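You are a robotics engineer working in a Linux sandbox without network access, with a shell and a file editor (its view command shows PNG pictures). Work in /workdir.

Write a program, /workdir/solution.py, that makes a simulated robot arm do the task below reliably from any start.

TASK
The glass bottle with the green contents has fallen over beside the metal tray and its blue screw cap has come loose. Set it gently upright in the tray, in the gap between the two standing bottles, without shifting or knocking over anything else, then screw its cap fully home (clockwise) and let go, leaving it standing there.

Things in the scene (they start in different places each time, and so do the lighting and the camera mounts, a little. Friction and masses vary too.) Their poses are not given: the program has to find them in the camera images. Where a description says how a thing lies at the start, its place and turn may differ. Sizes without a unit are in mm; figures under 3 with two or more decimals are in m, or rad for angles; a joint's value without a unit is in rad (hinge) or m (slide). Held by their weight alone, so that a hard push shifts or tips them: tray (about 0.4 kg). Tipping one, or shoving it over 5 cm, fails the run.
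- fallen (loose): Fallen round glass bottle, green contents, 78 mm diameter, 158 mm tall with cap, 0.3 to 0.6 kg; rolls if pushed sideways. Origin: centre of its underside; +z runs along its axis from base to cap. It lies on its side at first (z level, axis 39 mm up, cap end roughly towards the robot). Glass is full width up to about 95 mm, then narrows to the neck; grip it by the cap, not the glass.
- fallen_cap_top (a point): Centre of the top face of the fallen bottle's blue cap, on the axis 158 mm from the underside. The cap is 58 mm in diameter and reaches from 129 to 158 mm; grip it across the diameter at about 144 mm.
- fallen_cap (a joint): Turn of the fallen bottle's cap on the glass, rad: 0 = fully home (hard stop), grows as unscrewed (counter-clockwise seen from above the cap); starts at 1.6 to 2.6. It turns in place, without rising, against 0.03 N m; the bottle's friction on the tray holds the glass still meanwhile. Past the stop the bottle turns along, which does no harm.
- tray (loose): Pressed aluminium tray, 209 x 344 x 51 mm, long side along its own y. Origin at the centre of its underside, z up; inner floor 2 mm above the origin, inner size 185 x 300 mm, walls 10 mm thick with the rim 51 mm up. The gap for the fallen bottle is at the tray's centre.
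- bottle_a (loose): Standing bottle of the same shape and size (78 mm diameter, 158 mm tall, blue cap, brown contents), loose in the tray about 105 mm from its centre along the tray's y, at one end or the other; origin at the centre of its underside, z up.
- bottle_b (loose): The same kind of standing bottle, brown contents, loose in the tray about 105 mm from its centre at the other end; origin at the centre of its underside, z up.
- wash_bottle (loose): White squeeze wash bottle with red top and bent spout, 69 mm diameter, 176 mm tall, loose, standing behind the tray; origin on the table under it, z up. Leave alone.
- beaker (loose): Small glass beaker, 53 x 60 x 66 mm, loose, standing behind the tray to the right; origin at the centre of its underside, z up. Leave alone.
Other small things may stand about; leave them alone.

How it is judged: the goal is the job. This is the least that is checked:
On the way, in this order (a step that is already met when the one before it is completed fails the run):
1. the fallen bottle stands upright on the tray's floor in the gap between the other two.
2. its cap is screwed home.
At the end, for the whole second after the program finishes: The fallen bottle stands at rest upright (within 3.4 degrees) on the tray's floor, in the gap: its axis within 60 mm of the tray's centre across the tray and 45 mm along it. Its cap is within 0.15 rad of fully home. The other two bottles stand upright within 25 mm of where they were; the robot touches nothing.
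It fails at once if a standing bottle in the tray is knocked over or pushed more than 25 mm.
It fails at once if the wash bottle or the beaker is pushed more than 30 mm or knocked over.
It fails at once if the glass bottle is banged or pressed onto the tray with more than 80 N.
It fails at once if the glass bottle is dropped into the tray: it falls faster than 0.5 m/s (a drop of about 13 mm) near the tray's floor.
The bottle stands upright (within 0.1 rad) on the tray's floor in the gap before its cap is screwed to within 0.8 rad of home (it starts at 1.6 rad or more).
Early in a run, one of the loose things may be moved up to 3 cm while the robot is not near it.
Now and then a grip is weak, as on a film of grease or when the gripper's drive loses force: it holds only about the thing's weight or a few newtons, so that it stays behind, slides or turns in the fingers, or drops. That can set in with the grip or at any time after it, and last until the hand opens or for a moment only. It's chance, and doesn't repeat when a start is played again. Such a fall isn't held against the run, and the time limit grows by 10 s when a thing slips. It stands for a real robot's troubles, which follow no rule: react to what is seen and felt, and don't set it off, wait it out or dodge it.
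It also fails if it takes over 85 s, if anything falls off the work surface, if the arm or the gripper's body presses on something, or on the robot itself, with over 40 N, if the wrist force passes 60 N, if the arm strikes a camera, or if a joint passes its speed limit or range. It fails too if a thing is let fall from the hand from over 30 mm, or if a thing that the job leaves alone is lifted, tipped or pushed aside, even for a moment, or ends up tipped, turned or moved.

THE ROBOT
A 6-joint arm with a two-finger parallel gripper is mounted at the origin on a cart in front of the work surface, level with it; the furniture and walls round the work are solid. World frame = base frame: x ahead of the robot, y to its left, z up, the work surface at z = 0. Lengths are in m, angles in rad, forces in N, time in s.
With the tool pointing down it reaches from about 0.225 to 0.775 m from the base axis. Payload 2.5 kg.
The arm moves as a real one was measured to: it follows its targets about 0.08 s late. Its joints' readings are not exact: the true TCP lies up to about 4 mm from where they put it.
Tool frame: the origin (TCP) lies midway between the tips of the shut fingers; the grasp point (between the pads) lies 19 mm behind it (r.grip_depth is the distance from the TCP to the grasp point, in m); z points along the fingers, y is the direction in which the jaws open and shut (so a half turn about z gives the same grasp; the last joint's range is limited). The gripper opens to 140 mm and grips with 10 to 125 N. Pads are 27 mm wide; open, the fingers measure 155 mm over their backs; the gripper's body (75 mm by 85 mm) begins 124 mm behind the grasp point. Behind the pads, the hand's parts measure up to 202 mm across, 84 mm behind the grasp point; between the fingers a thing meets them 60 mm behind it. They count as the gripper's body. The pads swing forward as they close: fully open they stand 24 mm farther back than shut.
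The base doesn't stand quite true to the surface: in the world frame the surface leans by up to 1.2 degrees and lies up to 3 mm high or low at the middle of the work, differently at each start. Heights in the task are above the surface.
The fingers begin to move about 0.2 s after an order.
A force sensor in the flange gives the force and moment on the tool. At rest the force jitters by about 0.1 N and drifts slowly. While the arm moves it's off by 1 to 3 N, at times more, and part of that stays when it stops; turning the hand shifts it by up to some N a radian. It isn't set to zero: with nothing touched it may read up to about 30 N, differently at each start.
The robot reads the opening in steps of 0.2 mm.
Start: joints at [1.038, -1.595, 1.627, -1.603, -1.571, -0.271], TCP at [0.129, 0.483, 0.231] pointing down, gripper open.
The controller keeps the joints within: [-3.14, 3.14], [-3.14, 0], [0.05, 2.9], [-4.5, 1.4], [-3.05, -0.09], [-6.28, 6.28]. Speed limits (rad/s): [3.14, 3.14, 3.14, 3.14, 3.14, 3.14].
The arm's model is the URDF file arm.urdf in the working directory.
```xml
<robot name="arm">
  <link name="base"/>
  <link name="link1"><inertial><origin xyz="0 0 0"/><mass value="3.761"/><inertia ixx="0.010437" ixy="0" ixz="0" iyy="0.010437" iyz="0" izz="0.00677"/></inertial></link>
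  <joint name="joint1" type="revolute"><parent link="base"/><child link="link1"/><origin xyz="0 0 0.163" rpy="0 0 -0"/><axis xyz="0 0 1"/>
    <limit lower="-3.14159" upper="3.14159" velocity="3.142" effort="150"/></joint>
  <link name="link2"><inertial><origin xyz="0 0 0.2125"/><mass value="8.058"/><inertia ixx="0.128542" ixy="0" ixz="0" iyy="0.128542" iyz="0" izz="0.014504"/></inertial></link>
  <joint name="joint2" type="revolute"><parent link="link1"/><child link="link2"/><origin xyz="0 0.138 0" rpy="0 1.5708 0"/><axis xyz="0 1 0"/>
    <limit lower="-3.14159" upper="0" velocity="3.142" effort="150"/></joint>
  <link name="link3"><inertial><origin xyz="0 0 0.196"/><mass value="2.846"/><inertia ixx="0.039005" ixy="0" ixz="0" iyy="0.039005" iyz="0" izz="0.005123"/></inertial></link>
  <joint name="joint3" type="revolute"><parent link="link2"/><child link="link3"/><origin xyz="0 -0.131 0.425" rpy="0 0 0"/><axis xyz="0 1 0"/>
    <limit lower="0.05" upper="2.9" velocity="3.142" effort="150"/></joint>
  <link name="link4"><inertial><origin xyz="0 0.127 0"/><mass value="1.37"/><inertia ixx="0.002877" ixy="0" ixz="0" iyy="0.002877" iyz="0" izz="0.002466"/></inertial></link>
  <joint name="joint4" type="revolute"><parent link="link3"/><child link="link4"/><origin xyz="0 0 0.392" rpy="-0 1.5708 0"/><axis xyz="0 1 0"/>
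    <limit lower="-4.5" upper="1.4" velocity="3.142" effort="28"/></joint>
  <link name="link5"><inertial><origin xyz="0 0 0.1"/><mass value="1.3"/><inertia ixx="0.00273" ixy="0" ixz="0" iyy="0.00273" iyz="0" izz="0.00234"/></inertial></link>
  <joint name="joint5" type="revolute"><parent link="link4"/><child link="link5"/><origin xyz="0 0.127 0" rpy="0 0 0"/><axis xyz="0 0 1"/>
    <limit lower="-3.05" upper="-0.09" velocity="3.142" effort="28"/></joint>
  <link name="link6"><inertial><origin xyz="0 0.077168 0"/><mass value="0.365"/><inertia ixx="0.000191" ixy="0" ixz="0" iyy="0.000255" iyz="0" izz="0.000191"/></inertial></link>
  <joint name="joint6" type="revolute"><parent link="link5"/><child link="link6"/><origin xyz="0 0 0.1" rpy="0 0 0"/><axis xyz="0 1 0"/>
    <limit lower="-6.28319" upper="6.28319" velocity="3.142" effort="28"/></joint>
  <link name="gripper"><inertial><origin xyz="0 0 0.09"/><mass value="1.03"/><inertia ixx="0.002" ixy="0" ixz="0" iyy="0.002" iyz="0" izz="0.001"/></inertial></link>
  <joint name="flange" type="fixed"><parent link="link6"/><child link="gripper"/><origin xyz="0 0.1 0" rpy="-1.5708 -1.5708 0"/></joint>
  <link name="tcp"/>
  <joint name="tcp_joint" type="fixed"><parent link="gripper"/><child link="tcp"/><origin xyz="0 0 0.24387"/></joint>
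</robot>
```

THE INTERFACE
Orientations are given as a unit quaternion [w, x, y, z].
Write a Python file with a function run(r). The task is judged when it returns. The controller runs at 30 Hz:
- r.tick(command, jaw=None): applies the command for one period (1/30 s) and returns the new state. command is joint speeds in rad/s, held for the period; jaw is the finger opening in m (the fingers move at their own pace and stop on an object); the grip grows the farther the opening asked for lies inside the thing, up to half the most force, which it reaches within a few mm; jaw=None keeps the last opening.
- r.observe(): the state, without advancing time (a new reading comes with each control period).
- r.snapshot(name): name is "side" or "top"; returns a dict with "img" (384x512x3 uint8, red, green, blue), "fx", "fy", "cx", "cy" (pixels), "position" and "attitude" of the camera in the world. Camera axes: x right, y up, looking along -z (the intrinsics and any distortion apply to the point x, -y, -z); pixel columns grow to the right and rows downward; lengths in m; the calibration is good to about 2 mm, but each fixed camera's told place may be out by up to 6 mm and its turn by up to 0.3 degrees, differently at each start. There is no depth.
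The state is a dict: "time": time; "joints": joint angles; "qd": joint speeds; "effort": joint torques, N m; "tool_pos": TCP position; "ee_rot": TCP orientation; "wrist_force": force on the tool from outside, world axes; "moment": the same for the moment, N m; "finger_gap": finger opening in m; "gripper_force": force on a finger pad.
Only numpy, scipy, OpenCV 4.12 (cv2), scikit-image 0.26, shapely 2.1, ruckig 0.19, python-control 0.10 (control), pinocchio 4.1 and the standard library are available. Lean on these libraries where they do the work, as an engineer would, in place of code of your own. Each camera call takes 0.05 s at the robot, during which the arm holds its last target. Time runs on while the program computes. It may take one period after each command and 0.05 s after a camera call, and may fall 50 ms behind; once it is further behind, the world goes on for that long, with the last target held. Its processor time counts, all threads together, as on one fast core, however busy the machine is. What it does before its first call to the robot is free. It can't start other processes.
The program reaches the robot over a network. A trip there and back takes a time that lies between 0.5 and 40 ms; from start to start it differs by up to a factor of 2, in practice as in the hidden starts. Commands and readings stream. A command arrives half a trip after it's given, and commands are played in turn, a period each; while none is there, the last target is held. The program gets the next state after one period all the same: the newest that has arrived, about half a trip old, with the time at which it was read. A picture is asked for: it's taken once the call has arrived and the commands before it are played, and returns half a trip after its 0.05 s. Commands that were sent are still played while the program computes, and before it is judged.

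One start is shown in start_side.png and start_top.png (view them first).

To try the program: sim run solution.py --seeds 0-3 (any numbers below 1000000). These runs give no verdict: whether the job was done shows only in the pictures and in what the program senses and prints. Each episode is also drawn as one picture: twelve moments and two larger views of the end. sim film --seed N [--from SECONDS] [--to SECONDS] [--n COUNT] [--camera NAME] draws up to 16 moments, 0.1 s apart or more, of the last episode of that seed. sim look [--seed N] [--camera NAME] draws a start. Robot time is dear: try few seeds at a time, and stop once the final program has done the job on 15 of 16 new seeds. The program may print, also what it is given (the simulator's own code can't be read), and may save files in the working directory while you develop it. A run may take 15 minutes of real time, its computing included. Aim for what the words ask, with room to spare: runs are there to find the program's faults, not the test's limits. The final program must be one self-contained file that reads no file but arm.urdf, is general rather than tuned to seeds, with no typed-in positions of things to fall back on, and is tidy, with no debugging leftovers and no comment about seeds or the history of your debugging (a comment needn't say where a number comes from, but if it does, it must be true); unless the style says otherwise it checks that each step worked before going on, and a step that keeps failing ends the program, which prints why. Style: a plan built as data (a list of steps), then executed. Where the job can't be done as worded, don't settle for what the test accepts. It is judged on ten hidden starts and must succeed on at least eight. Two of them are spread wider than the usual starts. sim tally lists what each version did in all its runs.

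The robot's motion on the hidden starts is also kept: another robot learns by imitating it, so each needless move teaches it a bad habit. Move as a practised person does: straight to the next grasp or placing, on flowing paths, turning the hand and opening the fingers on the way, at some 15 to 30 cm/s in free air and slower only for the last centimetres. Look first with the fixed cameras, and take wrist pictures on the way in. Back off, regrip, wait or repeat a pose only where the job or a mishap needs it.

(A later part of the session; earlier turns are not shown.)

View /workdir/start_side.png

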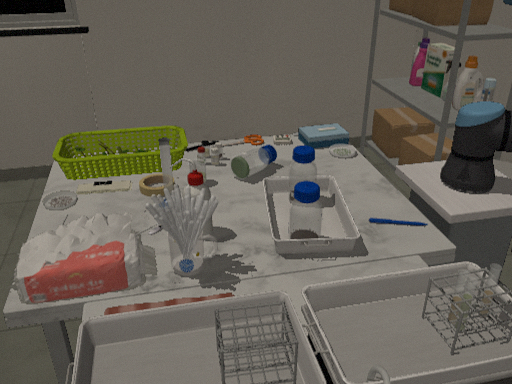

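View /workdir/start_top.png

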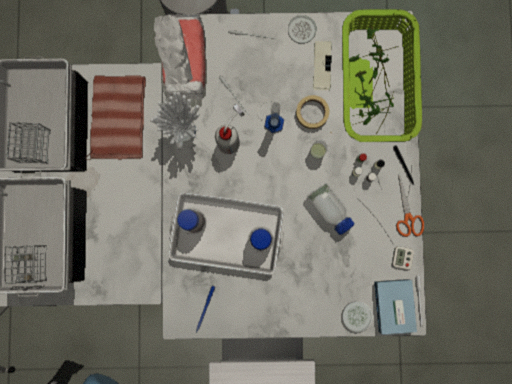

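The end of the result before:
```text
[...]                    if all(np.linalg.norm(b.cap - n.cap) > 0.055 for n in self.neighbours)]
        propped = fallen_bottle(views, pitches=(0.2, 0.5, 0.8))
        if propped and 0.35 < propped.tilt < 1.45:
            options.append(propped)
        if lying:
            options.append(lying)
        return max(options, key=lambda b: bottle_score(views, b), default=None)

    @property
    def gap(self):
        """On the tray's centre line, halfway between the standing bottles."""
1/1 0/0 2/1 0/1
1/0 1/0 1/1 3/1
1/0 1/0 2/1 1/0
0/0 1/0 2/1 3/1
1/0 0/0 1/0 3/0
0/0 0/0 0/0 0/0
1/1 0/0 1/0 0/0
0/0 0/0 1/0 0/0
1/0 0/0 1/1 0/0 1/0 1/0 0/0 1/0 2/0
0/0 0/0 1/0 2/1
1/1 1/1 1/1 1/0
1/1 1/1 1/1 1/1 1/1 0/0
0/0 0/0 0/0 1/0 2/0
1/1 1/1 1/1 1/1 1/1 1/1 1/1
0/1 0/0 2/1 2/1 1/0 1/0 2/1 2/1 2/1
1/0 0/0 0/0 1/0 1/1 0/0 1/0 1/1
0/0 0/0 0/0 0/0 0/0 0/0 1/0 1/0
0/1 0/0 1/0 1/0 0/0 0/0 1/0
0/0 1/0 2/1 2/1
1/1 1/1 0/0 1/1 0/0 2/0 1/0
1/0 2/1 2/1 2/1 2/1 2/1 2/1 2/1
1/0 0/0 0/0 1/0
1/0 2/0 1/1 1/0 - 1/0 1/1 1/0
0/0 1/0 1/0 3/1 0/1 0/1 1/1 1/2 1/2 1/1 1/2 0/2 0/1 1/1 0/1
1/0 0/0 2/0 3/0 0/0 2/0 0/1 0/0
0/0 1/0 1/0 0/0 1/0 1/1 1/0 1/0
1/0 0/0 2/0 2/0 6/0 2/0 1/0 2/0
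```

```bash
cd /workdir && wc -l solution.py && sim run solution.py --seeds 100-103 2>&1 | tail -40
```

```bash
cd /workdir && cat solution.py | sed -n 1,520p
```

```bash
cd /workdir && cat solution.py | sed -n 520,1000p
```

```text
1138 solution.py
seed 100: ran (18.1 s)
  peaks (forces smoothed over 0.04 s; joint_speed as a share of its limit): {'wrist_N': 10.05, 'joint_speed': 0.57}
  printed:
    16.8 s: the bottle stands in the gap with its cap home
seed 101: ran (18.61 s, 0.07 s of it while the program computed)
  peaks (forces smoothed over 0.04 s; joint_speed as a share of its limit): {'wrist_N': 9.75, 'joint_speed': 0.54}
  printed:
    17.3 s: the bottle stands in the gap with its cap home
seed 102: ran (18.04 s)
  peaks (forces smoothed over 0.04 s; joint_speed as a share of its limit): {'wrist_N': 9.82, 'joint_speed': 0.57}
  printed:
    16.7 s: the bottle stands in the gap with its cap home
seed 103: ran (17.57 s)
  peaks (forces smoothed over 0.04 s; joint_speed as a share of its limit): {'wrist_N': 10.35, 'joint_speed': 0.53}
  printed:
    16.2 s: the bottle stands in the gap with its cap home
seed 100 drawn, picture: /workdir/pics/film_56_100.png
seed 101 drawn, picture: /workdir/pics/film_56_101.png
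seed 102 drawn, picture: /workdir/pics/film_56_102.png
seed 103 drawn, picture: /workdir/pics/film_56_103.png
4 run
```

```text
"""Stand the fallen bottle in the tray, between the other two, and screw its cap home.

The hand takes the lying cap at a slant, so that half a turn of the wrist brings the
bottle upright. It sets the bottle down by feel, swings over the cap and turns it until
the stop is felt. Things are found by fitting their outlines to colour in the pictures,
and the fingers, seen in the same pictures, correct the cameras' calibration.
"""
from collections import Counter, deque
from dataclasses import dataclass
from functools import cached_property
from itertools import combinations, product
from typing import Callable

import cv2
import numpy as np
import pinocchio as pin
import ruckig
from scipy.interpolate import BSpline, CubicSpline
from scipy.ndimage import map_coordinates
from scipy.optimize import minimize
from scipy.spatial.transform import Rotation

DT = 1 / 30
UP = np.array([0.0, 0.0, 1.0])

# Bottles: radii, and heights above the underside.
GLASS_RADIUS, SHOULDER = 0.039, 0.115
CAP_RADIUS, CAP_BOTTOM, CAP_TOP = 0.029, 0.129, 0.158
CAP_MIDDLE = (CAP_BOTTOM + CAP_TOP) / 2
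CONTENTS_RADIUS, CONTENTS_BOTTOM, CONTENTS_TOP = 0.033, 0.009, 0.022
MOST_UNSCREWED = 2.6
WASH_RADIUS, WASH_TOP, WASH_HEIGHT = 0.045, 0.15, 0.18   # the wash bottle, with some room for its spout

# Tray: half sizes (across, along) and heights.
TRAY_INNER, TRAY_OUTER = np.array([0.0925, 0.150]), np.array([0.105, 0.162])
TRAY_HANDLES = np.array([0.045, 0.172])
TRAY_FLOOR, TRAY_RIM = 0.002, 0.051
STANDING_CAP = TRAY_FLOOR + CAP_MIDDLE
GAP_REACH = np.array([0.045, 0.030])   # a bottle this near the tray's centre is in the gap

# Hand.
GRIP_DEPTH, PAD_HALF_WIDTH, PAD_THICKNESS = 0.0188, 0.0135, 0.0075
WRIST = np.array([0.0, 0.0, -0.325])   # where the last two joints' axes meet, from the grasp point
JAW_WIDE, JAW_LOOSE, JAW_TIGHT, JAW_GRIP = 0.088, 0.075, 0.068, 0.040
GAP_ON_CAP = 0.056     # the opening with the pads pressed on the cap
MOST_SLIDE = 0.016     # of the cap from the grasp point, for a grip to be trusted
GRIP_SLANTS = np.radians([45, 50, 55, 60, 65, 75])   # of the fingers, below the horizontal

# The part of the joint ranges that is used, to keep the arm from folding onto itself.
JOINT_LOW = np.array([-2.6, -2.45, 0.35, -4.3, -2.7, -6.1])
JOINT_HIGH = np.array([2.6, -0.3, 2.78, 0.0, -0.45, 6.1])

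FREE_SPEED, CARRY_SPEED, TOUCH_SPEED = 0.30, 0.22, 0.02   # m/s
TURN_SPEED, SCREW_SPEED = 1.8, 1.3                        # rad/s
HOVER = 0.08           # the hand takes its close look this far short of the cap
ROOM_TO_SPARE = 0.045  # until then, things may have moved and the camera is uncorrected
CARRY_HEIGHT = 0.078   # of the bottle's underside
CARRY_RISES = (0.0, 0.16)   # more height, if there is no way round the standing bottles
FLOOR_DOUBT = 0.014    # the tray's floor is felt for within this of where it should be
BUMP_FORCE, TOUCH_FORCE, FIRM_GRIP = 14.0, 3.0, 40.0      # N
SCREW_PRESSES = (8.0, 11.0, 14.0, 14.0)                   # N, for each try
SCREW_STROKE = MOST_UNSCREWED + 0.7
STOP_TORQUE = 0.08     # N m; a cap that is not yet home takes only 0.03
MAX_FAILURES = 4


class StepFailed(Exception):
    """A step did not do what it was for; the message says why."""


# ---------------------------------------------------------------- geometry

def unit(v):
    return v / np.linalg.norm(v)


def level(heading):
    """The horizontal unit vector with this heading."""
    return np.array([np.cos(heading), np.sin(heading), 0.0])


def heading_of(v):
    return np.arctan2(v[1], v[0])


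def angle_between(a, b):
    return np.arctan2(np.linalg.norm(np.cross(a, b)), a @ b)


def frame(y, z):
    return np.array([pin.skew(y) @ z, y, z]).T


def rings(radius, heights, count=16):
    """Points on circles round the z axis."""
    t = np.linspace(0, 2 * np.pi, count, endpoint=False)
    return np.array([(radius * np.cos(a), radius * np.sin(a), h) for h in heights for a in t])


# A bottle's parts, about the middle of its cap.
CAP = rings(CAP_RADIUS, np.array([CAP_BOTTOM, CAP_TOP]) - CAP_MIDDLE)
CONTENTS = rings(CONTENTS_RADIUS, np.array([CONTENTS_BOTTOM, CONTENTS_TOP]) - CAP_MIDDLE)
GLASS = rings(GLASS_RADIUS, np.linspace(0, SHOULDER, 4) - CAP_MIDDLE)


@dataclass
class Bottle:
    cap: np.ndarray    # middle of the cap
    axis: np.ndarray   # from base to cap

    def put(self, part):
        return self.cap + part @ pin.Quaternion.FromTwoVectors(UP, self.axis).matrix().T

    def moved(self, pose):
        return Bottle(pose.act(self.cap), pose.rotation @ self.axis)

    @property
    def tilt(self):
        return angle_between(self.axis, UP)


@dataclass
class Tray:
    centre: np.ndarray
    heading: float     # of its short side, away from the robot

    @property
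    def axes(self):
        return frame(level(self.heading + np.pi / 2), UP)

    def local(self, points):
        return ((points - self.centre) @ self.axes)[..., :2]


def fingertip(opening):
    """How far the tips stand ahead of the grasp point: the pads swing on 0.1 m links."""
    return GRIP_DEPTH - 0.1 + np.sqrt(0.1**2 - (opening / 2 - 0.005)**2)


def pad_end(opening, side, grow=0.0):
    """Corners of the last 2 cm of one pad, in the hand's frame."""
    tip = fingertip(opening) - 0.001   # the very tip is lost in the blur
    return np.array(list(product(
        (-PAD_HALF_WIDTH - grow, PAD_HALF_WIDTH + grow),
        (side * (opening / 2 - grow), side * (opening / 2 + PAD_THICKNESS + grow)),
        (tip - 0.02, tip + 2 * grow))))


def hand_points(opening):
    """Points on the outside of the fingers, the gripper's body and the wrist."""
    half, tip = opening / 2, fingertip(opening)
    corners = [(PAD_HALF_WIDTH, half + PAD_THICKNESS, tip),
               (PAD_HALF_WIDTH, half + 0.012, tip - 0.04),
               (0.019, half + 0.031, tip - 0.075),
               (0.019, 0.066, -0.145)]
    edge = np.vstack([np.linspace(a, b, 5) for a, b in zip(corners, corners[1:])])
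    fingers = [edge * (x, y, 1) for x in (-1, 1) for y in (-1, 1)]
    return np.vstack(fingers + [rings(0.045, np.linspace(-0.124, -0.36, 7), 8)])


# ---------------------------------------------------------------- seeing

def patches(mask):
    """Centres and areas of a mask's patches, specks aside."""
    _, _, stats, centres = cv2.connectedComponentsWithStats(mask.astype(np.uint8))
    return [(c, a) for c, a in zip(centres[1:], stats[1:, cv2.CC_STAT_AREA]) if a > 60]


class View:
    """One picture, as evidence (-1 to 1) that a pixel shows a cap or the green contents.

    shift, in pixels, is the correction to the camera's calibration.
    """

    def __init__(self, shot, shift):
        self.focal = np.array([shot["fx"], shot["fy"]])
        self.middle = np.array([shot["cx"], shot["cy"]])
        self.shift, self.registered = shift, False
        self.position = np.asarray(shot["position"])
        attitude = Rotation.from_quat(shot["attitude"], scalar_first=True)
        self.axes = attitude.as_matrix() * (1, -1, -1)

        # White is what most of the lit work surface looks like.
        image = shot["img"].astype(np.float32)
        rows, columns = image.shape[:2]
        sample = image[rows // 3:2 * rows // 3:3, columns // 3:3 * columns // 4:3].reshape(-1, 3)
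        brightness = sample.sum(axis=1)
        white = np.median(sample[brightness >= np.percentile(brightness, 40)], axis=0)
        self.rgb = [plane / w for plane, w in zip(cv2.split(image), white)]

        red, green, blue = self.rgb
        self.value = np.maximum(np.maximum(red, green), blue)
        self.blueness = (blue - np.maximum(red, green)) / (blue + 0.1)

    @staticmethod
    def _summed(evidence):
        return np.cumsum(evidence, axis=1) - evidence / 2

    @cached_property
    def cap(self):
        evidence = np.clip((self.blueness - 0.27) / 0.2, -1, 1)
        return self._summed(np.where(self.value < 0.3, np.maximum(evidence, 0), evidence))

    @cached_property
    def contents(self):
        red, green, blue = (cv2.GaussianBlur(plane, (0, 0), 0.7) for plane in self.rgb)
        greenness = (green - np.maximum(0.75 * red + 0.25 * blue, blue)) / (green + 0.1)
        evidence = np.clip((greenness - 0.025) / 0.05, -0.5, 1)
        return self._summed(np.where((self.value < 0.3) | (self.blueness > 0.2), 0, evidence))

    def project(self, points):
        local = (points - self.position) @ self.axes
        return local[..., :2] / local[..., 2:] * self.focal + self.middle + self.shift

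    def point_at(self, pixel, height):
        ray = self.axes @ np.append((pixel - self.middle - self.shift) / self.focal, 1)
        return self.position + ray * (height - self.position[2]) / ray[2]

    def outline(self, points):
        return cv2.convexHull(self.project(points).astype(np.float32))[:, 0]

    def area(self, points):
        return cv2.contourArea(self.outline(points))

    def total(self, summed, points):
        """The evidence inside a convex body's outline, from its row sums (Green's theorem)."""
        corners = self.outline(points)
        edges = np.concatenate([corners[1:], corners[:1]]) - corners
        samples = corners + np.array([0.1, 0.3, 0.5, 0.7, 0.9])[:, None, None] * edges
        values = map_coordinates(summed, [samples[..., 1], samples[..., 0]], order=1, mode="nearest")
        return values.mean(axis=0) @ edges[:, 1]

    def cover(self, summed, points):
        """The mean evidence inside the outline."""
        return self.total(summed, points) / self.area(points)

    def shows_cap(self, bottle):
        return self.cover(self.cap, bottle.put(CAP)) > 0.2

    def blue_patches(self):
        return patches(self.blueness > 0.27)

    def register(self, hand, opening):
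        """Shift the picture so that the black fingertips appear where the arm says they are."""
        half, search, fine = 30, 7, 5
        size = 2 * half + 1
        middle = np.round(self.project(hand.translation))

        def mask(grow):
            drawn = np.zeros((size * fine, size * fine), np.float32)
            for side in (-1, 1):
                corners = self.outline(hand.translation + pad_end(opening, side, grow) @ hand.rotation.T)
                corners = (corners - middle + half) * fine + fine // 2
                cv2.fillConvexPoly(drawn, np.round(corners).astype(np.int32), 1)
            return cv2.resize(drawn, (size, size), interpolation=cv2.INTER_AREA)

        pads = mask(0.0)
        border = mask(0.005) - pads
        window = (size + 2 * search,) * 2, tuple(middle - self.shift.round())
        value, blueness = cv2.getRectSubPix(self.value, *window), cv2.getRectSubPix(self.blueness, *window)
        black = np.percentile(value, 3)
        on_cap = (blueness > 0.25) & (value > black + 0.12)
        dark = np.where(on_cap, -1, np.clip((black + 0.25 - value) / 0.13, -1, 1))
        hidden = 0.7 if self.axes[2, 2] > -0.8 else 0.0   # from the side, the cap may hide a whole pad
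        dark_or_hidden = np.where(on_cap, hidden, dark)
        match = (cv2.matchTemplate(dark_or_hidden, pads, cv2.TM_CCORR)
                 - cv2.matchTemplate(dark, border, cv2.TM_CCORR)) / (pads + border).sum()

        match = cv2.resize(match, None, fx=fine, fy=fine, interpolation=cv2.INTER_CUBIC)
        offsets = (np.indices(match.shape)[::-1].transpose(1, 2, 0) - fine // 2) / fine - search
        shifts = self.shift - self.shift.round() + offsets
        trust = 0.004 if self.shift.any() else 0.001   # an earlier correction should still be about right
        match = match - trust * np.sum((shifts - self.shift)**2, axis=-1)
        best = np.unravel_index(np.argmax(match), match.shape)
        self.registered = match[best] > 0.46 and np.abs(offsets[best]).max() < search - 0.5
        if self.registered:
            self.shift = shifts[best]


def maximise(score, start, steps):
    """Climb from start; steps gives each parameter's scale, and a zero holds it fixed."""
    start, moves = np.asarray(start, float), np.diag(steps)[np.nonzero(steps)]
    simplex = np.vstack([np.zeros(len(moves)), np.eye(len(moves))])
    result = minimize(lambda x: -score(start + x @ moves), simplex[0], method="Nelder-Mead",
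                      options=dict(initial_simplex=simplex, xatol=0.06, fatol=np.inf, maxfev=90))
    return start + result.x @ moves


def bottle_score(views, bottle):
    cap, contents = bottle.put(CAP), bottle.put(CONTENTS)
    return sum(v.total(v.cap, cap) + v.total(v.contents, contents) for v in views)


def standing_bottles(top):
    """The bottles whose caps show as whole discs."""
    found = []
    for pixel, area in top.blue_patches():
        bottle = Bottle(top.point_at(pixel, STANDING_CAP), UP)
        cap = bottle.put(CAP)
        if 0.8 < area / top.area(cap) < 1.25 and top.cover(top.cap, cap) > 0.6:
            found.append(bottle)
    return found


def fallen_bottle(views, pitches=(0.0,)):
    """The best match for a cap with green contents behind it, or None.

    The base rests on the surface; with pitches to try, the cap end may be propped up.
    """
    top = views[0]

    def placed(u, v, heading, pitch):
        height = GLASS_RADIUS * np.cos(pitch) + CAP_MIDDLE * np.sin(pitch)
        axis = level(heading) * np.cos(pitch) + UP * np.sin(pitch)
        return Bottle(top.point_at(np.array([u, v]), height), axis)

    def score(x):
        return bottle_score(views, placed(*x))

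    found = []
    for pixel, area in top.blue_patches():
        cap = placed(*pixel, 0.0, np.mean(pitches)).put(CAP)
        if not 0.55 < area / top.area(cap) < 1.35 or top.cover(top.cap, cap) < -0.25:
            continue
        guess = max(((*pixel, h, p) for h in np.radians(np.arange(0, 360, 15)) for p in pitches), key=score)
        if top.cover(top.contents, placed(*guess).put(CONTENTS)) < 0:
            continue
        fit = maximise(score, guess, (0.7, 0.7, 0.06, 0.08 if any(pitches) else 0.0))
        bottle = placed(*fit)
        if top.cover(top.cap, bottle.put(CAP)) > 0.42 and top.cover(top.contents, bottle.put(CONTENTS)) > 0.3:
            found.append((score(fit), bottle))
    return max(found, key=lambda item: item[0])[1] if found else None


def fit_tray(top, pair):
    """The tray round two standing bottles: a dark wall between a bright floor and rim."""
    t = np.linspace(-0.8, 0.8, 8)
    outline = np.vstack([np.column_stack(side) for s in (-1, 1)
                         for side in ((t, np.full_like(t, s)), (np.full_like(t, s), t))])
    bands = np.array([np.column_stack([outline * (TRAY_INNER + out), np.full(len(outline), z)])
                      for out, z in ((-0.015, TRAY_FLOOR), (0.0, 0.03), (0.012, TRAY_RIM))])
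    brightness = np.clip(top.value, 0.3, 1.1)

    def score(poses):
        x, y, h = np.moveaxis(np.asarray(poses), -1, 0)[..., None, None]
        a, b, z = np.moveaxis(bands, -1, 0)
        points = np.stack(np.broadcast_arrays(x + a * np.cos(h) - b * np.sin(h),
                                              y + a * np.sin(h) + b * np.cos(h), z), axis=-1)
        pixels = top.project(points)
        values = map_coordinates(brightness, [pixels[..., 1], pixels[..., 0]], order=1)
        floor, wall, rim = np.moveaxis(values, -2, 0)
        return (np.minimum(floor, rim) - wall).mean(axis=-1)

    right, left = sorted((b.cap for b in pair), key=lambda cap: cap[1])
    around = Tray((left + right) / 2, heading_of(left - right) - np.pi / 2)
    guesses = [(*(around.centre + around.axes @ (across, along, 0))[:2], around.heading + turn)
               for across, along, turn in product(np.linspace(-0.04, 0.04, 11),
                                                  np.linspace(-0.016, 0.016, 3),
                                                  np.linspace(-0.36, 0.36, 13))]
    fit = maximise(score, guesses[np.argmax(score(guesses))], (0.004, 0.006, 0.03))
    return Tray(np.array([fit[0], fit[1], 0.0]), fit[2]) if score(fit) > 0.12 else None


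def find_wash_bottle(top, tray):
    """Where the red top behind the tray is, or None."""
    red, green, blue = top.rgb
    tops = [top.point_at(pixel, WASH_TOP) for pixel, area in
            patches((red > 2.1 * np.maximum(green, blue)) & (red > 0.35)) if area < 250]
    behind = [point for point in tops if tray.local(point)[0] > TRAY_OUTER[0]]
    return min(behind, key=lambda point: np.linalg.norm(tray.local(point)), default=None)


def fit_held_bottle(views, hand, held):
    """How the bottle sits between the pads, where it can only slide and pivot."""
    def in_hand(x):
        return Bottle(np.array([x[0], 0, x[1]]), np.array([np.sin(x[2]), 0, np.cos(x[2])]))

    def slide_cost(x):
        return np.sum(((x[:2] - held.cap[[0, 2]]) / 0.005)**2)

    def score(x):
        return bottle_score(views, in_hand(x).moved(hand)) - slide_cost(x)

    def cap_score(x):
        cap = in_hand((*x, angle)).moved(hand).put(CAP)
        return sum(v.total(v.cap, cap) for v in views) - slide_cost(x)

    angle = np.arctan2(held.axis[0], held.axis[2])
    place = maximise(cap_score, held.cap[[0, 2]], (0.005, 0.005))
    guess = max(((*place, angle + turn) for turn in np.linspace(-2.0, 2.0, 33)), key=score)
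    bottle = in_hand(maximise(score, guess, (0.002, 0.002, 0.05)))
    return bottle if any(v.shows_cap(bottle.moved(hand)) for v in views) else None


# ---------------------------------------------------------------- moving

class Kinematics:
    """Poses here are those of the hand's frame: the tool frame, moved to the grasp point."""

    def __init__(self):
        self.model = pin.buildModelFromUrdf("arm.urdf")
        tcp = self.model.frames[self.model.getFrameId("tcp")]
        placement = tcp.placement * pin.SE3(np.eye(3), -GRIP_DEPTH * UP)
        self.hand = self.model.addFrame(
            pin.Frame("hand", tcp.parentJoint, placement, pin.FrameType.OP_FRAME))
        self.data = self.model.createData()

    def pose(self, q):
        pin.forwardKinematics(self.model, self.data, q)
        return pin.updateFramePlacement(self.model, self.data, self.hand).copy()

    def elbow_and_wrist(self, q):
        pin.forwardKinematics(self.model, self.data, q)
        return [self.data.oMi[joint].translation.copy() for joint in (3, 4, 5)]

    def solve(self, pose, q):
        """Joint angles for the pose, going on from q; None if there are none."""
        for _ in range(25):
            now = self.pose(q)
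            error = np.concatenate([pose.translation - now.translation,
                                    pin.log3(pose.rotation @ now.rotation.T)])
            if error @ error < 1e-10:
                return q
            jacobian = pin.computeFrameJacobian(self.model, self.data, q, self.hand,
                                                pin.LOCAL_WORLD_ALIGNED)
            step = jacobian.T @ np.linalg.solve(jacobian @ jacobian.T + 1e-6 * np.eye(6), error)
            q = q + step * min(1.0, 0.5 / np.abs(step).max())
        return None

    def posture(self, pose, last_joint):
        """Elbow-up joint angles for the pose, with the last joint within a half turn of last_joint."""
        swing = heading_of(pose.act(WRIST)) - 0.4
        q = np.array([swing, -1.5, 2.0, -2.1, -np.pi / 2, 0.0])
        twist = self.pose(q).rotation.T @ pose.rotation
        q[5] = np.arctan2(twist[1, 0] - twist[0, 1], twist[0, 0] + twist[1, 1])
        start = self.pose(q)
        for share in (0.35, 0.7, 1.0):
            q = self.solve(pin.SE3.Interpolate(start, pose, share), q)
            if q is None:
                return None
        q[5] = last_joint + (q[5] - last_joint + np.pi) % (2 * np.pi) - np.pi
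        return q if usable(q) else None

    def track(self, poses, q):
        """A smooth joint path through the poses; None if the arm can't make one."""
        path = []
        for pose in poses:
            following = self.solve(pose, q)
            if following is None or not usable(following) or np.abs(following - q).max() > 0.6:
                return None
            q = following
            path.append(q)
        return np.array(path)


def usable(q):
    return bool(np.all(q > JOINT_LOW) and np.all(q < JOINT_HIGH))


def turn_between(start, end):
    return pin.log3(end @ start.T)


def sweep(start, controls, turn=np.zeros(3), turning=(0.0, 1.0), count=28):
    """Poses along a B-spline from start; the hand makes its turn over the given stretch."""
    points = np.array([start.translation, *controls])
    degree = min(3, len(points) - 1)
    knots = np.r_[[0] * degree, np.linspace(0, 1, len(points) - degree + 1), [1] * degree]
    u = np.linspace(0, 1, count)
    share = np.clip((u - turning[0]) / (turning[1] - turning[0]), 0, 1)
    share = share**2 * (3 - 2 * share)
    return [pin.SE3(pin.exp3(s * turn) @ start.rotation, p)
            for s, p in zip(share, BSpline(knots, points, degree)(u))]


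class Arm:
    """The robot: streams joint targets and keeps the latest readings."""

    def __init__(self, robot, kinematics):
        self.robot, self.kinematics = robot, kinematics
        self.state = robot.observe()
        self.target = np.array(self.state["joints"])
        self.jaw = self.state["finger_gap"]
        self.history = deque([self.state] * 16, maxlen=16)

    @property
    def pose(self):
        return self.kinematics.pose(self.target)

    @property
    def opening(self):
        return self.state["finger_gap"]

    @property
    def holding(self):
        return self.jaw == JAW_GRIP and self.opening > GAP_ON_CAP - 0.009

    def _mean(self, key, first, last=None):
        return np.mean([state[key] for state in list(self.history)[first:last]], axis=0)

    @property
    def force(self):
        return self._mean("wrist_force", -2)

    @property
    def force_change(self):
        """The force now less that of a moment ago, which takes out the sensor's drift."""
        return self.force - self._mean("wrist_force", 0, 8)

    @property
    def torque(self):
        """About the vertical."""
        return self._mean("moment", -4)[2]

    def tick(self, q):
        speeds = np.clip((q - self.target) / DT, -2.6, 2.6)
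        self.state = self.robot.tick(speeds, jaw=self.jaw)
        self.target = self.target + speeds * DT
        self.history.append(self.state)
```

```text

    def wait(self, seconds, until=lambda: False):
        for _ in range(round(seconds / DT)):
            self.tick(self.target)
            if until():
                break

    def open(self, opening):
        self.jaw = opening
        self.wait(1.2, until=lambda: self.opening > opening - 0.004)

    def halt(self):
        """Take back the part of the motion that the arm has not made yet."""
        here = np.array(self.state["joints"])
        for _ in range(2):
            self.tick(here)

    def bumped(self):
        return "the hand ran into something" if np.linalg.norm(self.force_change) > BUMP_FORCE else None

    def follow(self, path, speed, end_speed=None, slow_length=0.0, watch=lambda: None):
        """Run a joint path. Ends early and returns what watch() says, if it says anything."""
        points = np.array([self.kinematics.pose(q).translation for q in path])
        lengths = np.linalg.norm(np.diff(points, axis=0), axis=1)
        to_go = np.cumsum(lengths[::-1])[::-1] - lengths / 2
        slowing = (end_speed or speed)**2 + 0.8 * np.maximum(to_go - slow_length, 0)
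        travel = lengths / np.minimum(speed, np.sqrt(slowing))
        turning = np.linalg.norm(np.diff(path, axis=0), ord=4, axis=1) / TURN_SPEED
        times = np.r_[0, np.cumsum((travel**4 + turning**4)**0.25 + 1e-4)]
        spline = CubicSpline(times, path)

        # The path's own clock is eased in and out.
        easing, clock, ticked = ruckig.Ruckig(1, DT), ruckig.InputParameter(1), ruckig.OutputParameter(1)
        clock.target_position = [times[-1]]
        clock.max_velocity, clock.max_acceleration, clock.max_jerk = [1.0], [3.5], [20.0]
        while True:
            result = easing.update(clock, ticked)
            ticked.pass_to_input(clock)
            self.tick(spline(min(ticked.new_position[0], times[-1])))
            if ticked.time < 0.25:   # a load that lets off as the motion starts is no bump
                self.history.extend([self.state] * self.history.maxlen)
            alarm = self.bumped() or watch()
            if alarm:
                self.halt()
            if alarm or result != ruckig.Result.Working:
                return alarm

    def go(self, path, speed, **options):
        alarm = self.follow(path, speed, **options)
        if alarm:
            raise StepFailed(alarm)


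# ---------------------------------------------------------------- what is known

class Job:
    """The robot and what it knows of the scene."""

    def __init__(self, robot):
        self.kinematics = Kinematics()
        self.arm = Arm(robot, self.kinematics)
        self.home = self.arm.target.copy()
        self.shifts = {"top": np.zeros(2), "side": np.zeros(2)}
        self.tray = None
        self.neighbours = []
        self.wash_bottle = None
        self.bottle = None   # in the world, while it is not held
        self.held = None     # in the hand's frame, while it is
        self.way_in = None   # the joint path that takes it into the gap

    def view(self, camera, at_hand=True):
        view = View(self.arm.robot.snapshot(camera), self.shifts[camera])
        if at_hand:
            view.register(self.arm.pose, self.arm.opening)
            self.shifts[camera] = view.shift
        return view

    def look(self, at_hand=True):
        """The view from the top, in which the tray and the things standing about are kept track of."""
        top = self.view("top", at_hand)
        if self.tray is None:
            self._find_tray(top, standing_bottles(top))
        else:
            self._follow_tray(top, standing_bottles(top))
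        wash_bottle = find_wash_bottle(top, self.tray)
        if wash_bottle is not None:
            self.wash_bottle = wash_bottle
        return top

    def _find_tray(self, top, standing):
        for pair in combinations(standing, 2):
            if 0.15 < np.linalg.norm(pair[0].cap - pair[1].cap) < 0.27:
                self.tray, self.neighbours = fit_tray(top, pair), list(pair)
                if self.tray:
                    return
        raise StepFailed("no tray with two standing bottles in sight")

    def _follow_tray(self, top, standing):
        for old, new in product(self.neighbours, standing):
            if np.linalg.norm(new.cap - old.cap) < 0.055:
                old.cap = new.cap
        self.tray = fit_tray(top, self.neighbours) or self.tray

    def find_bottle(self, top):
        """Lying on the table or, after a mishap, standing or propped on the tray's rim."""
        lying = fallen_bottle([top])
        if lying and self.distances(lying.put(np.vstack([GLASS, CAP]))).min() > 0.01:
            return lying
        views = [top, self.view("side", at_hand=False)]
        options = [b for b in standing_bottles(top)
                   if all(np.linalg.norm(b.cap - n.cap) > 0.055 for n in self.neighbours)]
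        propped = fallen_bottle(views, pitches=(0.2, 0.5, 0.8))
        if propped and 0.35 < propped.tilt < 1.45:
            options.append(propped)
        if lying:
            options.append(lying)
        return max(options, key=lambda b: bottle_score(views, b), default=None)

    @property
    def gap(self):
        """On the tray's centre line, halfway between the standing bottles."""
        along = np.mean([self.tray.local(n.cap)[1] for n in self.neighbours])
        return self.tray.centre + self.tray.axes[:, 1] * np.clip(along, -0.02, 0.02)

    def in_gap(self, bottle):
        return bottle.tilt < 0.1 and bool(np.all(np.abs(self.tray.local(bottle.cap)) < GAP_REACH))

    def distances(self, points):
        """From each point to the tray's walls and to each standing bottle (last axis)."""
        def to_solid(beside, top):
            return np.hypot(np.maximum(beside, 0), np.maximum(points[..., 2] - top, 0))

        local = np.abs(self.tray.local(points))
        outside = np.min([np.linalg.norm(np.maximum(local - outer, 0), axis=-1)
                          for outer in (TRAY_OUTER, TRAY_HANDLES)], axis=0)
        result = [to_solid(np.maximum(outside, (TRAY_INNER - local).min(axis=-1)), TRAY_RIM)]
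        for neighbour in self.neighbours:
            radial = np.linalg.norm((points - neighbour.cap)[..., :2], axis=-1)
            result.append(np.minimum(to_solid(radial - GLASS_RADIUS, TRAY_FLOOR + SHOULDER),
                                     to_solid(radial - CAP_RADIUS, TRAY_FLOOR + CAP_TOP)))
        if self.wash_bottle is not None:
            radial = np.linalg.norm((points - self.wash_bottle)[..., :2], axis=-1)
            result.append(to_solid(radial - WASH_RADIUS, WASH_HEIGHT))
        return np.stack(result, axis=-1)

    def clearance(self, poses, opening, held=None):
        """The room round the hand and what it holds: a row for each pose, a column for each obstacle."""
        hand = hand_points(opening)
        body = np.vstack([hand, held.put(GLASS)]) if held else hand
        points = np.array([pose.translation + body @ pose.rotation.T for pose in poses])
        over_table = points[:, :len(hand), 2].min(axis=1)
        return np.column_stack([self.distances(points).min(axis=1), over_table])

    def route(self, poses, margin, opening, held=None, start=None):
        """The joint path through the poses, if it is nowhere tighter than margin or its own ends."""
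        if min(np.hypot(*pose.act(WRIST)[:2]) for pose in poses) < 0.18:   # too near the base axis
            return None
        room = self.clearance(poses, opening, held)
        wanted = np.minimum(margin, 0.7 * np.minimum(room[0], room[-1]) - 0.001)
        if np.any(room < wanted) or room[-1].min() < 0.002:
            return None
        path = self.kinematics.track(poses, self.arm.target if start is None else start)
        if path is None:
            return None
        joints = np.array([self.kinematics.elbow_and_wrist(q) for q in path])
        clear_of_things = min(self.distances(joints).min(), joints[..., 2].min() - 0.04) > 0.08
        elbow_forward = joints[:, 0, 0].min() > -0.25
        return path if clear_of_things and elbow_forward else None


# ---------------------------------------------------------------- choosing motions

def first(options, complaint):
    for option in options:
        if option is not None:
            return option
    raise StepFailed(complaint)


def lean_headings(point):
    """Headings for a slanted hand at an upright bottle, the easiest for the arm first."""
    return heading_of(point) + np.radians([25, 10, 40, 55, -5, 70, -20, 90, 115, -50, 145, 180])


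def backed_off(pose, distance):
    return pose * pin.SE3(np.eye(3), -distance * UP)


def grasp_options(job):
    """Slanted grasps across the cap that the arm can make: (pose, joint angles, opening)."""
    bottle = job.bottle
    if bottle.tilt < 0.1:
        headings, point, twist = lean_headings(bottle.cap), bottle.cap - 0.002 * UP, 1.2
    else:
        headings, point, twist = [heading_of(-bottle.axis)], bottle.cap + 0.0015 * bottle.axis, -1.0
    twist = min(twist, job.arm.target[5])   # leaves the last joint room for the turns to come
    for opening, slant, heading in product((JAW_WIDE, JAW_LOOSE, JAW_TIGHT), GRIP_SLANTS, headings):
        forward = level(heading) * np.cos(slant) - UP * np.sin(slant)
        grasps = [pin.SE3(frame(side * level(heading + np.pi / 2), forward), point) for side in (1, -1)]
        if job.clearance(grasps[:1], opening).min() < (opening / 2 - CAP_RADIUS) / 2:
            continue
        postures = [job.kinematics.posture(grasp, twist) for grasp in grasps]
        options = [(grasp, q, opening) for grasp, q in zip(grasps, postures) if q is not None]
        if options:
            yield min(options, key=lambda option: abs(option[1][5] - twist))


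def transfer(job, goal):
    """The lowest arc of the empty hand that keeps well clear and comes down on the goal's joint angles."""
    start = job.arm.target
    u = np.linspace(0, 1, 33)
    early, late = 3 * u * (1 - u)**2, 3 * u**2 * (1 - u)
    poses = [job.kinematics.pose(start + share * (goal - start)) for share in 0.4 * early + late + u**3]
    heights = np.array([pose.translation[2] for pose in poses])
    for cruise in (0.0, 0.24, 0.3, 0.36, 0.44):
        rise = early * max(cruise - heights[0], 0) + late * max(cruise - heights[-1], 0)
        arc = [pin.SE3(p.rotation, p.translation + dz * UP) for p, dz in zip(poses, rise)]
        path = job.route(arc, ROOM_TO_SPARE, JAW_WIDE)
        if path is not None:
            return path
    return None


def hover_postures(job):
    """Joint angles just short of a grasp, higher up where something stands near."""
    for grasp, q, _ in grasp_options(job):
        for back in (HOVER, HOVER / 2, 0.0):
            hovers = [backed_off(pin.SE3(grasp.rotation, grasp.translation + rise * UP), back)
                      for rise in HOVER - back + np.linspace(0, 0.12, 5)]
            roomy = np.flatnonzero(job.clearance(hovers, JAW_WIDE).min(axis=1) > ROOM_TO_SPARE)
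            posture = job.kinematics.solve(hovers[roomy[0]], q) if len(roomy) else None
            if posture is not None and usable(posture):
                yield posture


def ways_in(job):
    """Paths from near the cap to a grasp on it, along the fingers or from above: (path, opening)."""
    start = job.arm.pose
    for grasp, _, opening in grasp_options(job):
        for back in (-grasp.rotation[:, 2], UP):
            controls = [grasp.translation + share * HOVER * back for share in (0.6, 0.4, 0.0)]
            poses = sweep(start, controls, turn_between(start.rotation, grasp.rotation), (0.0, 0.6), 16)
            path = job.route(poses, 0.008, opening)
            if path is not None:
                yield path, opening


def upright_rotation(held, heading):
    """The hand's rotation that has the held bottle upright and the fingers leaning that way."""
    side = -1 if held.axis[0] < 0 else 1
    across = np.array([0.0, 1.0, 0.0])
    return frame(-side * level(heading + np.pi / 2), UP) @ frame(across, held.axis).T


def hand_over(point, height, rotation, held):
    """Where the hand is when the upright bottle's underside is at this height over the point."""
    return np.array([point[0], point[1], height + CAP_MIDDLE]) - rotation @ held.cap


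def way_into_gap(job, start, q, rotation, rise=0.0):
    """Round the near side of the standing bottles (or, with a rise, over them) and down into the gap."""
    above = hand_over(job.gap, CARRY_HEIGHT, rotation, job.held)
    low = hand_over(job.gap, TRAY_FLOOR + FLOOR_DOUBT, rotation, job.held)
    turn = turn_between(start.rotation, rotation)
    across, along = (start.translation - above) @ job.tray.axes[:, :2]
    corners = [(across * 0.6, along * 0.6, across * 0.2)]
    corners += [(-out, np.clip(1.1 * along, -wide, wide), -out)
                for out, wide in product((0.11, 0.13, 0.16), (0.16, 0.24))]
    for first_across, first_along, second_across in corners:
        bends = ((first_across, first_along, rise), (second_across, 0.1 * first_along, rise), (0, 0, rise))
        controls = [above + job.tray.axes @ bend for bend in bends] + [(above + low) / 2, low]
        poses = sweep(start, controls, turn, turning=(0.0, 0.4), count=36)
        path = job.route(poses, 0.018, GAP_ON_CAP, job.held, q)
        if path is not None:
            return path
    return None


def way_down(job, start, q, rotation):
    """Straight down, to stand the bottle where it hangs."""
    low = hand_over(job.held.moved(start).cap, FLOOR_DOUBT, rotation, job.held)
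    poses = sweep(start, [low], turn_between(start.rotation, rotation), turning=(0.0, 0.7), count=12)
    return job.route(poses, 0.01, JAW_WIDE, job.held, q)


def room_in_gap(job, rotation):
    """Whether the hand, turned like this, can open between the standing bottles."""
    pose = pin.SE3(rotation, hand_over(job.gap, -0.004, rotation, job.held))
    return job.clearance([pose], JAW_LOOSE).min() > 0.007 and job.kinematics.posture(pose, 0.0) is not None


def raisings(job, rotation):
    """Paths that lift the held bottle clear of the table while the hand turns to this rotation."""
    start, held = job.arm.pose, job.held
    bottle = held.moved(start)
    on_table = bottle.put(GLASS)[:, 2].min() < CARRY_HEIGHT / 2
    nearest = min(job.neighbours, key=lambda n: np.linalg.norm(n.cap - bottle.cap))
    drifts = [np.zeros(3), 0.06 * unit((bottle.cap - nearest.cap) * (1, 1, 0))]
    if on_table:
        onward = unit((job.gap - 0.16 * job.tray.axes[:, 0] - bottle.cap) * (1, 1, 0))
        drifts = [0.05 * onward, *drifts, -0.1 * bottle.axis * (1, 1, 0)]
    hemmed_in = job.distances(bottle.put(GLASS)).min() < 0.01
    turn_from = 0.35 if hemmed_in else 0.08 if on_table else 0.0
    short = turn_between(start.rotation, rotation)
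    size = np.linalg.norm(short)
    turns = [short, short * (1 - 2 * np.pi / size)] if size > 2.7 else [short]
    for drift, turn in product(drifts, turns):
        end = hand_over(bottle.cap + drift, CARRY_HEIGHT, rotation, held)
        rise = (end[2] - start.translation[2]) * UP
        poses = sweep(start, [start.translation + rise / 2, start.translation + rise + 0.4 * drift, end],
                      turn, turning=(turn_from, 1.0))
        path = job.route(poses, 0.018, GAP_ON_CAP, held)
        if path is not None:
            yield path, poses[-1]


def raising_options(job):
    """Raisings from which the bottle can go on into the gap or, failing that, be stood on the table."""
    rotations = [upright_rotation(job.held, heading) for heading in lean_headings(job.gap)]
    for rise, rotation in product(CARRY_RISES, rotations):
        if room_in_gap(job, rotation):
            for path, end in raisings(job, rotation):
                if way_into_gap(job, end, path[-1], rotation, rise) is not None:
                    yield path
    for rotation in rotations:
        for path, end in raisings(job, rotation):
            if way_down(job, end, path[-1], rotation) is not None:
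                yield path


# ---------------------------------------------------------------- the steps

def survey(job):
    """Find everything; after a mishap, let the bottle come to rest first."""
    earlier = job.bottle
    for _ in range(12):
        top = job.look(at_hand=False)
        job.bottle = job.find_bottle(top)
        if job.bottle is None:
            raise StepFailed("the bottle is not in sight")
        if earlier is None or np.linalg.norm(job.bottle.cap - earlier.cap) < 0.002:
            return
        earlier = job.bottle
        job.arm.wait(0.25)


def reach(job):
    path = first((transfer(job, q) for q in hover_postures(job)), "no way to reach the cap")
    job.arm.jaw = JAW_WIDE
    job.arm.go(path, FREE_SPEED)
    job.arm.wait(0.1)


def aim(job):
    """Look again, now that the fingers are beside the cap to correct the camera by.

    If the arm hides part of the bottle, it is enough that the cap is still in its place.
    """
    top = job.look()
    bottle = job.find_bottle(top)
    if bottle and np.linalg.norm(bottle.cap - job.bottle.cap) < 0.06:
        job.bottle = bottle
    elif not (top.shows_cap(job.bottle) or job.view("side").shows_cap(job.bottle)):
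        raise StepFailed("the bottle is no longer where it was")


def close_on_cap(arm):
    """Close the fingers, and once more if they do not take hold firmly."""
    opening = arm.jaw
    for _ in range(2):
        arm.jaw = JAW_GRIP
        arm.wait(0.8, until=lambda: arm.state["gripper_force"] > FIRM_GRIP or not arm.holding)
        arm.wait(0.07)
        if abs(arm.opening - GAP_ON_CAP) > 0.004:
            raise StepFailed(f"the fingers closed to {arm.opening * 1000:.0f} mm, not on the cap")
        if arm.state["gripper_force"] > FIRM_GRIP:
            return
        arm.open(opening)
    raise StepFailed("the grip is weak")


def grip(job):
    path, job.arm.jaw = first(ways_in(job), "no way in to the cap")
    job.arm.go(path, 0.16, end_speed=0.06)
    close_on_cap(job.arm)
    job.held = job.bottle.moved(job.arm.pose.inverse())


def dropped(arm):
    return None if arm.holding else "the bottle slipped out of the fingers"


def raise_upright(job):
    path = first(raising_options(job), "no way to bring the bottle upright")
    job.arm.go(path, CARRY_SPEED, watch=lambda: dropped(job.arm))
    job.arm.wait(0.1)


def check_upright(job):
    hand = job.arm.pose
    top, side = job.look(), job.view("side")
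    held = fit_held_bottle([top, side] if side.registered else [top], hand, job.held)
    if not job.arm.holding or (held is None and job.arm.state["gripper_force"] < 1):
        job.held = None
        raise StepFailed("the bottle is no longer in the hand")
    job.held = held or job.held
    if job.held.moved(hand).tilt > 0.25:
        raise StepFailed("the bottle turned in the fingers")


def levelled(job):
    """The hand's rotation, corrected for what tilt the bottle has left."""
    hand = job.arm.pose
    return pin.Quaternion.FromTwoVectors(job.held.moved(hand).axis, UP).matrix() @ hand.rotation


def check_grip(job):
    """The grip must be firm, and such that the hand fits into the gap."""
    arm, rotation = job.arm, levelled(job)
    if arm.state["gripper_force"] < FIRM_GRIP or np.linalg.norm(job.held.cap) > MOST_SLIDE:
        raise StepFailed("the bottle is sliding in the fingers")
    ways = (way_into_gap(job, arm.pose, arm.target, rotation, rise) for rise in CARRY_RISES)
    job.way_in = first(ways, "there is no way into the gap with this grip")


def lower(job, path):
    """Follow the path to just above the floor, then feel on down until the bottle stands."""
    arm = job.arm
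    low = job.kinematics.pose(path[-1])
    depth = 2.2 * FLOOR_DOUBT
    feeling = job.kinematics.track(sweep(low, [low.translation - depth * UP], count=8)[1:], path[-1])
    path = np.vstack([path, first([feeling], "the floor is out of reach")])
    hanging = arm.force[2]

    def watch():
        height = arm.pose.translation[2] - low.translation[2]
        touched = height < 0.002 and arm.force_change[2] > TOUCH_FORCE
        touched_early = height < 0.03 and arm.force[2] - hanging > 2 * TOUCH_FORCE
        return dropped(arm) or ("touched" if touched or touched_early else None)

    alarm = arm.follow(path, CARRY_SPEED, end_speed=TOUCH_SPEED, slow_length=depth, watch=watch)
    job.bottle = job.held.moved(arm.pose)
    if alarm is None or not arm.holding or job.bottle.cap[2] > STANDING_CAP + FLOOR_DOUBT + 0.035:
        raise StepFailed(alarm or "the floor was not felt")


def set_down(job):
    lower(job, job.way_in)


def stand_on_table(job):
    lower(job, first([way_down(job, job.arm.pose, job.arm.target, levelled(job))], "no room below"))
    job.held = None


def release(job):
    job.arm.open(JAW_LOOSE)
    job.arm.wait(0.1)
    job.held = None
    felt = job.bottle.cap
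    height = felt[2] if abs(felt[2] - STANDING_CAP) < FLOOR_DOUBT else STANDING_CAP

    def standing(x):
        return Bottle(np.array([x[0], x[1], height]), UP)

    if angle_between(job.arm.pose.rotation[:, 2], -UP) > 0.5:
        view = job.look()
        place = maximise(lambda x: view.total(view.cap, standing(x).put(CAP)), felt[:2], (0.004, 0.004))
    else:   # a steep hand hides the cap from the top camera
        view, place = job.view("side"), felt
    job.bottle = standing(place)
    if not (view.shows_cap(job.bottle) and job.in_gap(job.bottle)):
        raise StepFailed("the bottle is not standing in the gap")


def swing_over(job):
    start = job.arm.pose
    rotation = frame(unit(start.rotation[:, 1] * (1, 1, 0)), -UP)
    end = job.bottle.cap + 0.005 * UP   # keeps the fingertips off the glass
    poses = sweep(start, [np.append(end[:2], max(end[2], start.translation[2])), end],
                  turn_between(start.rotation, rotation), count=16)
```

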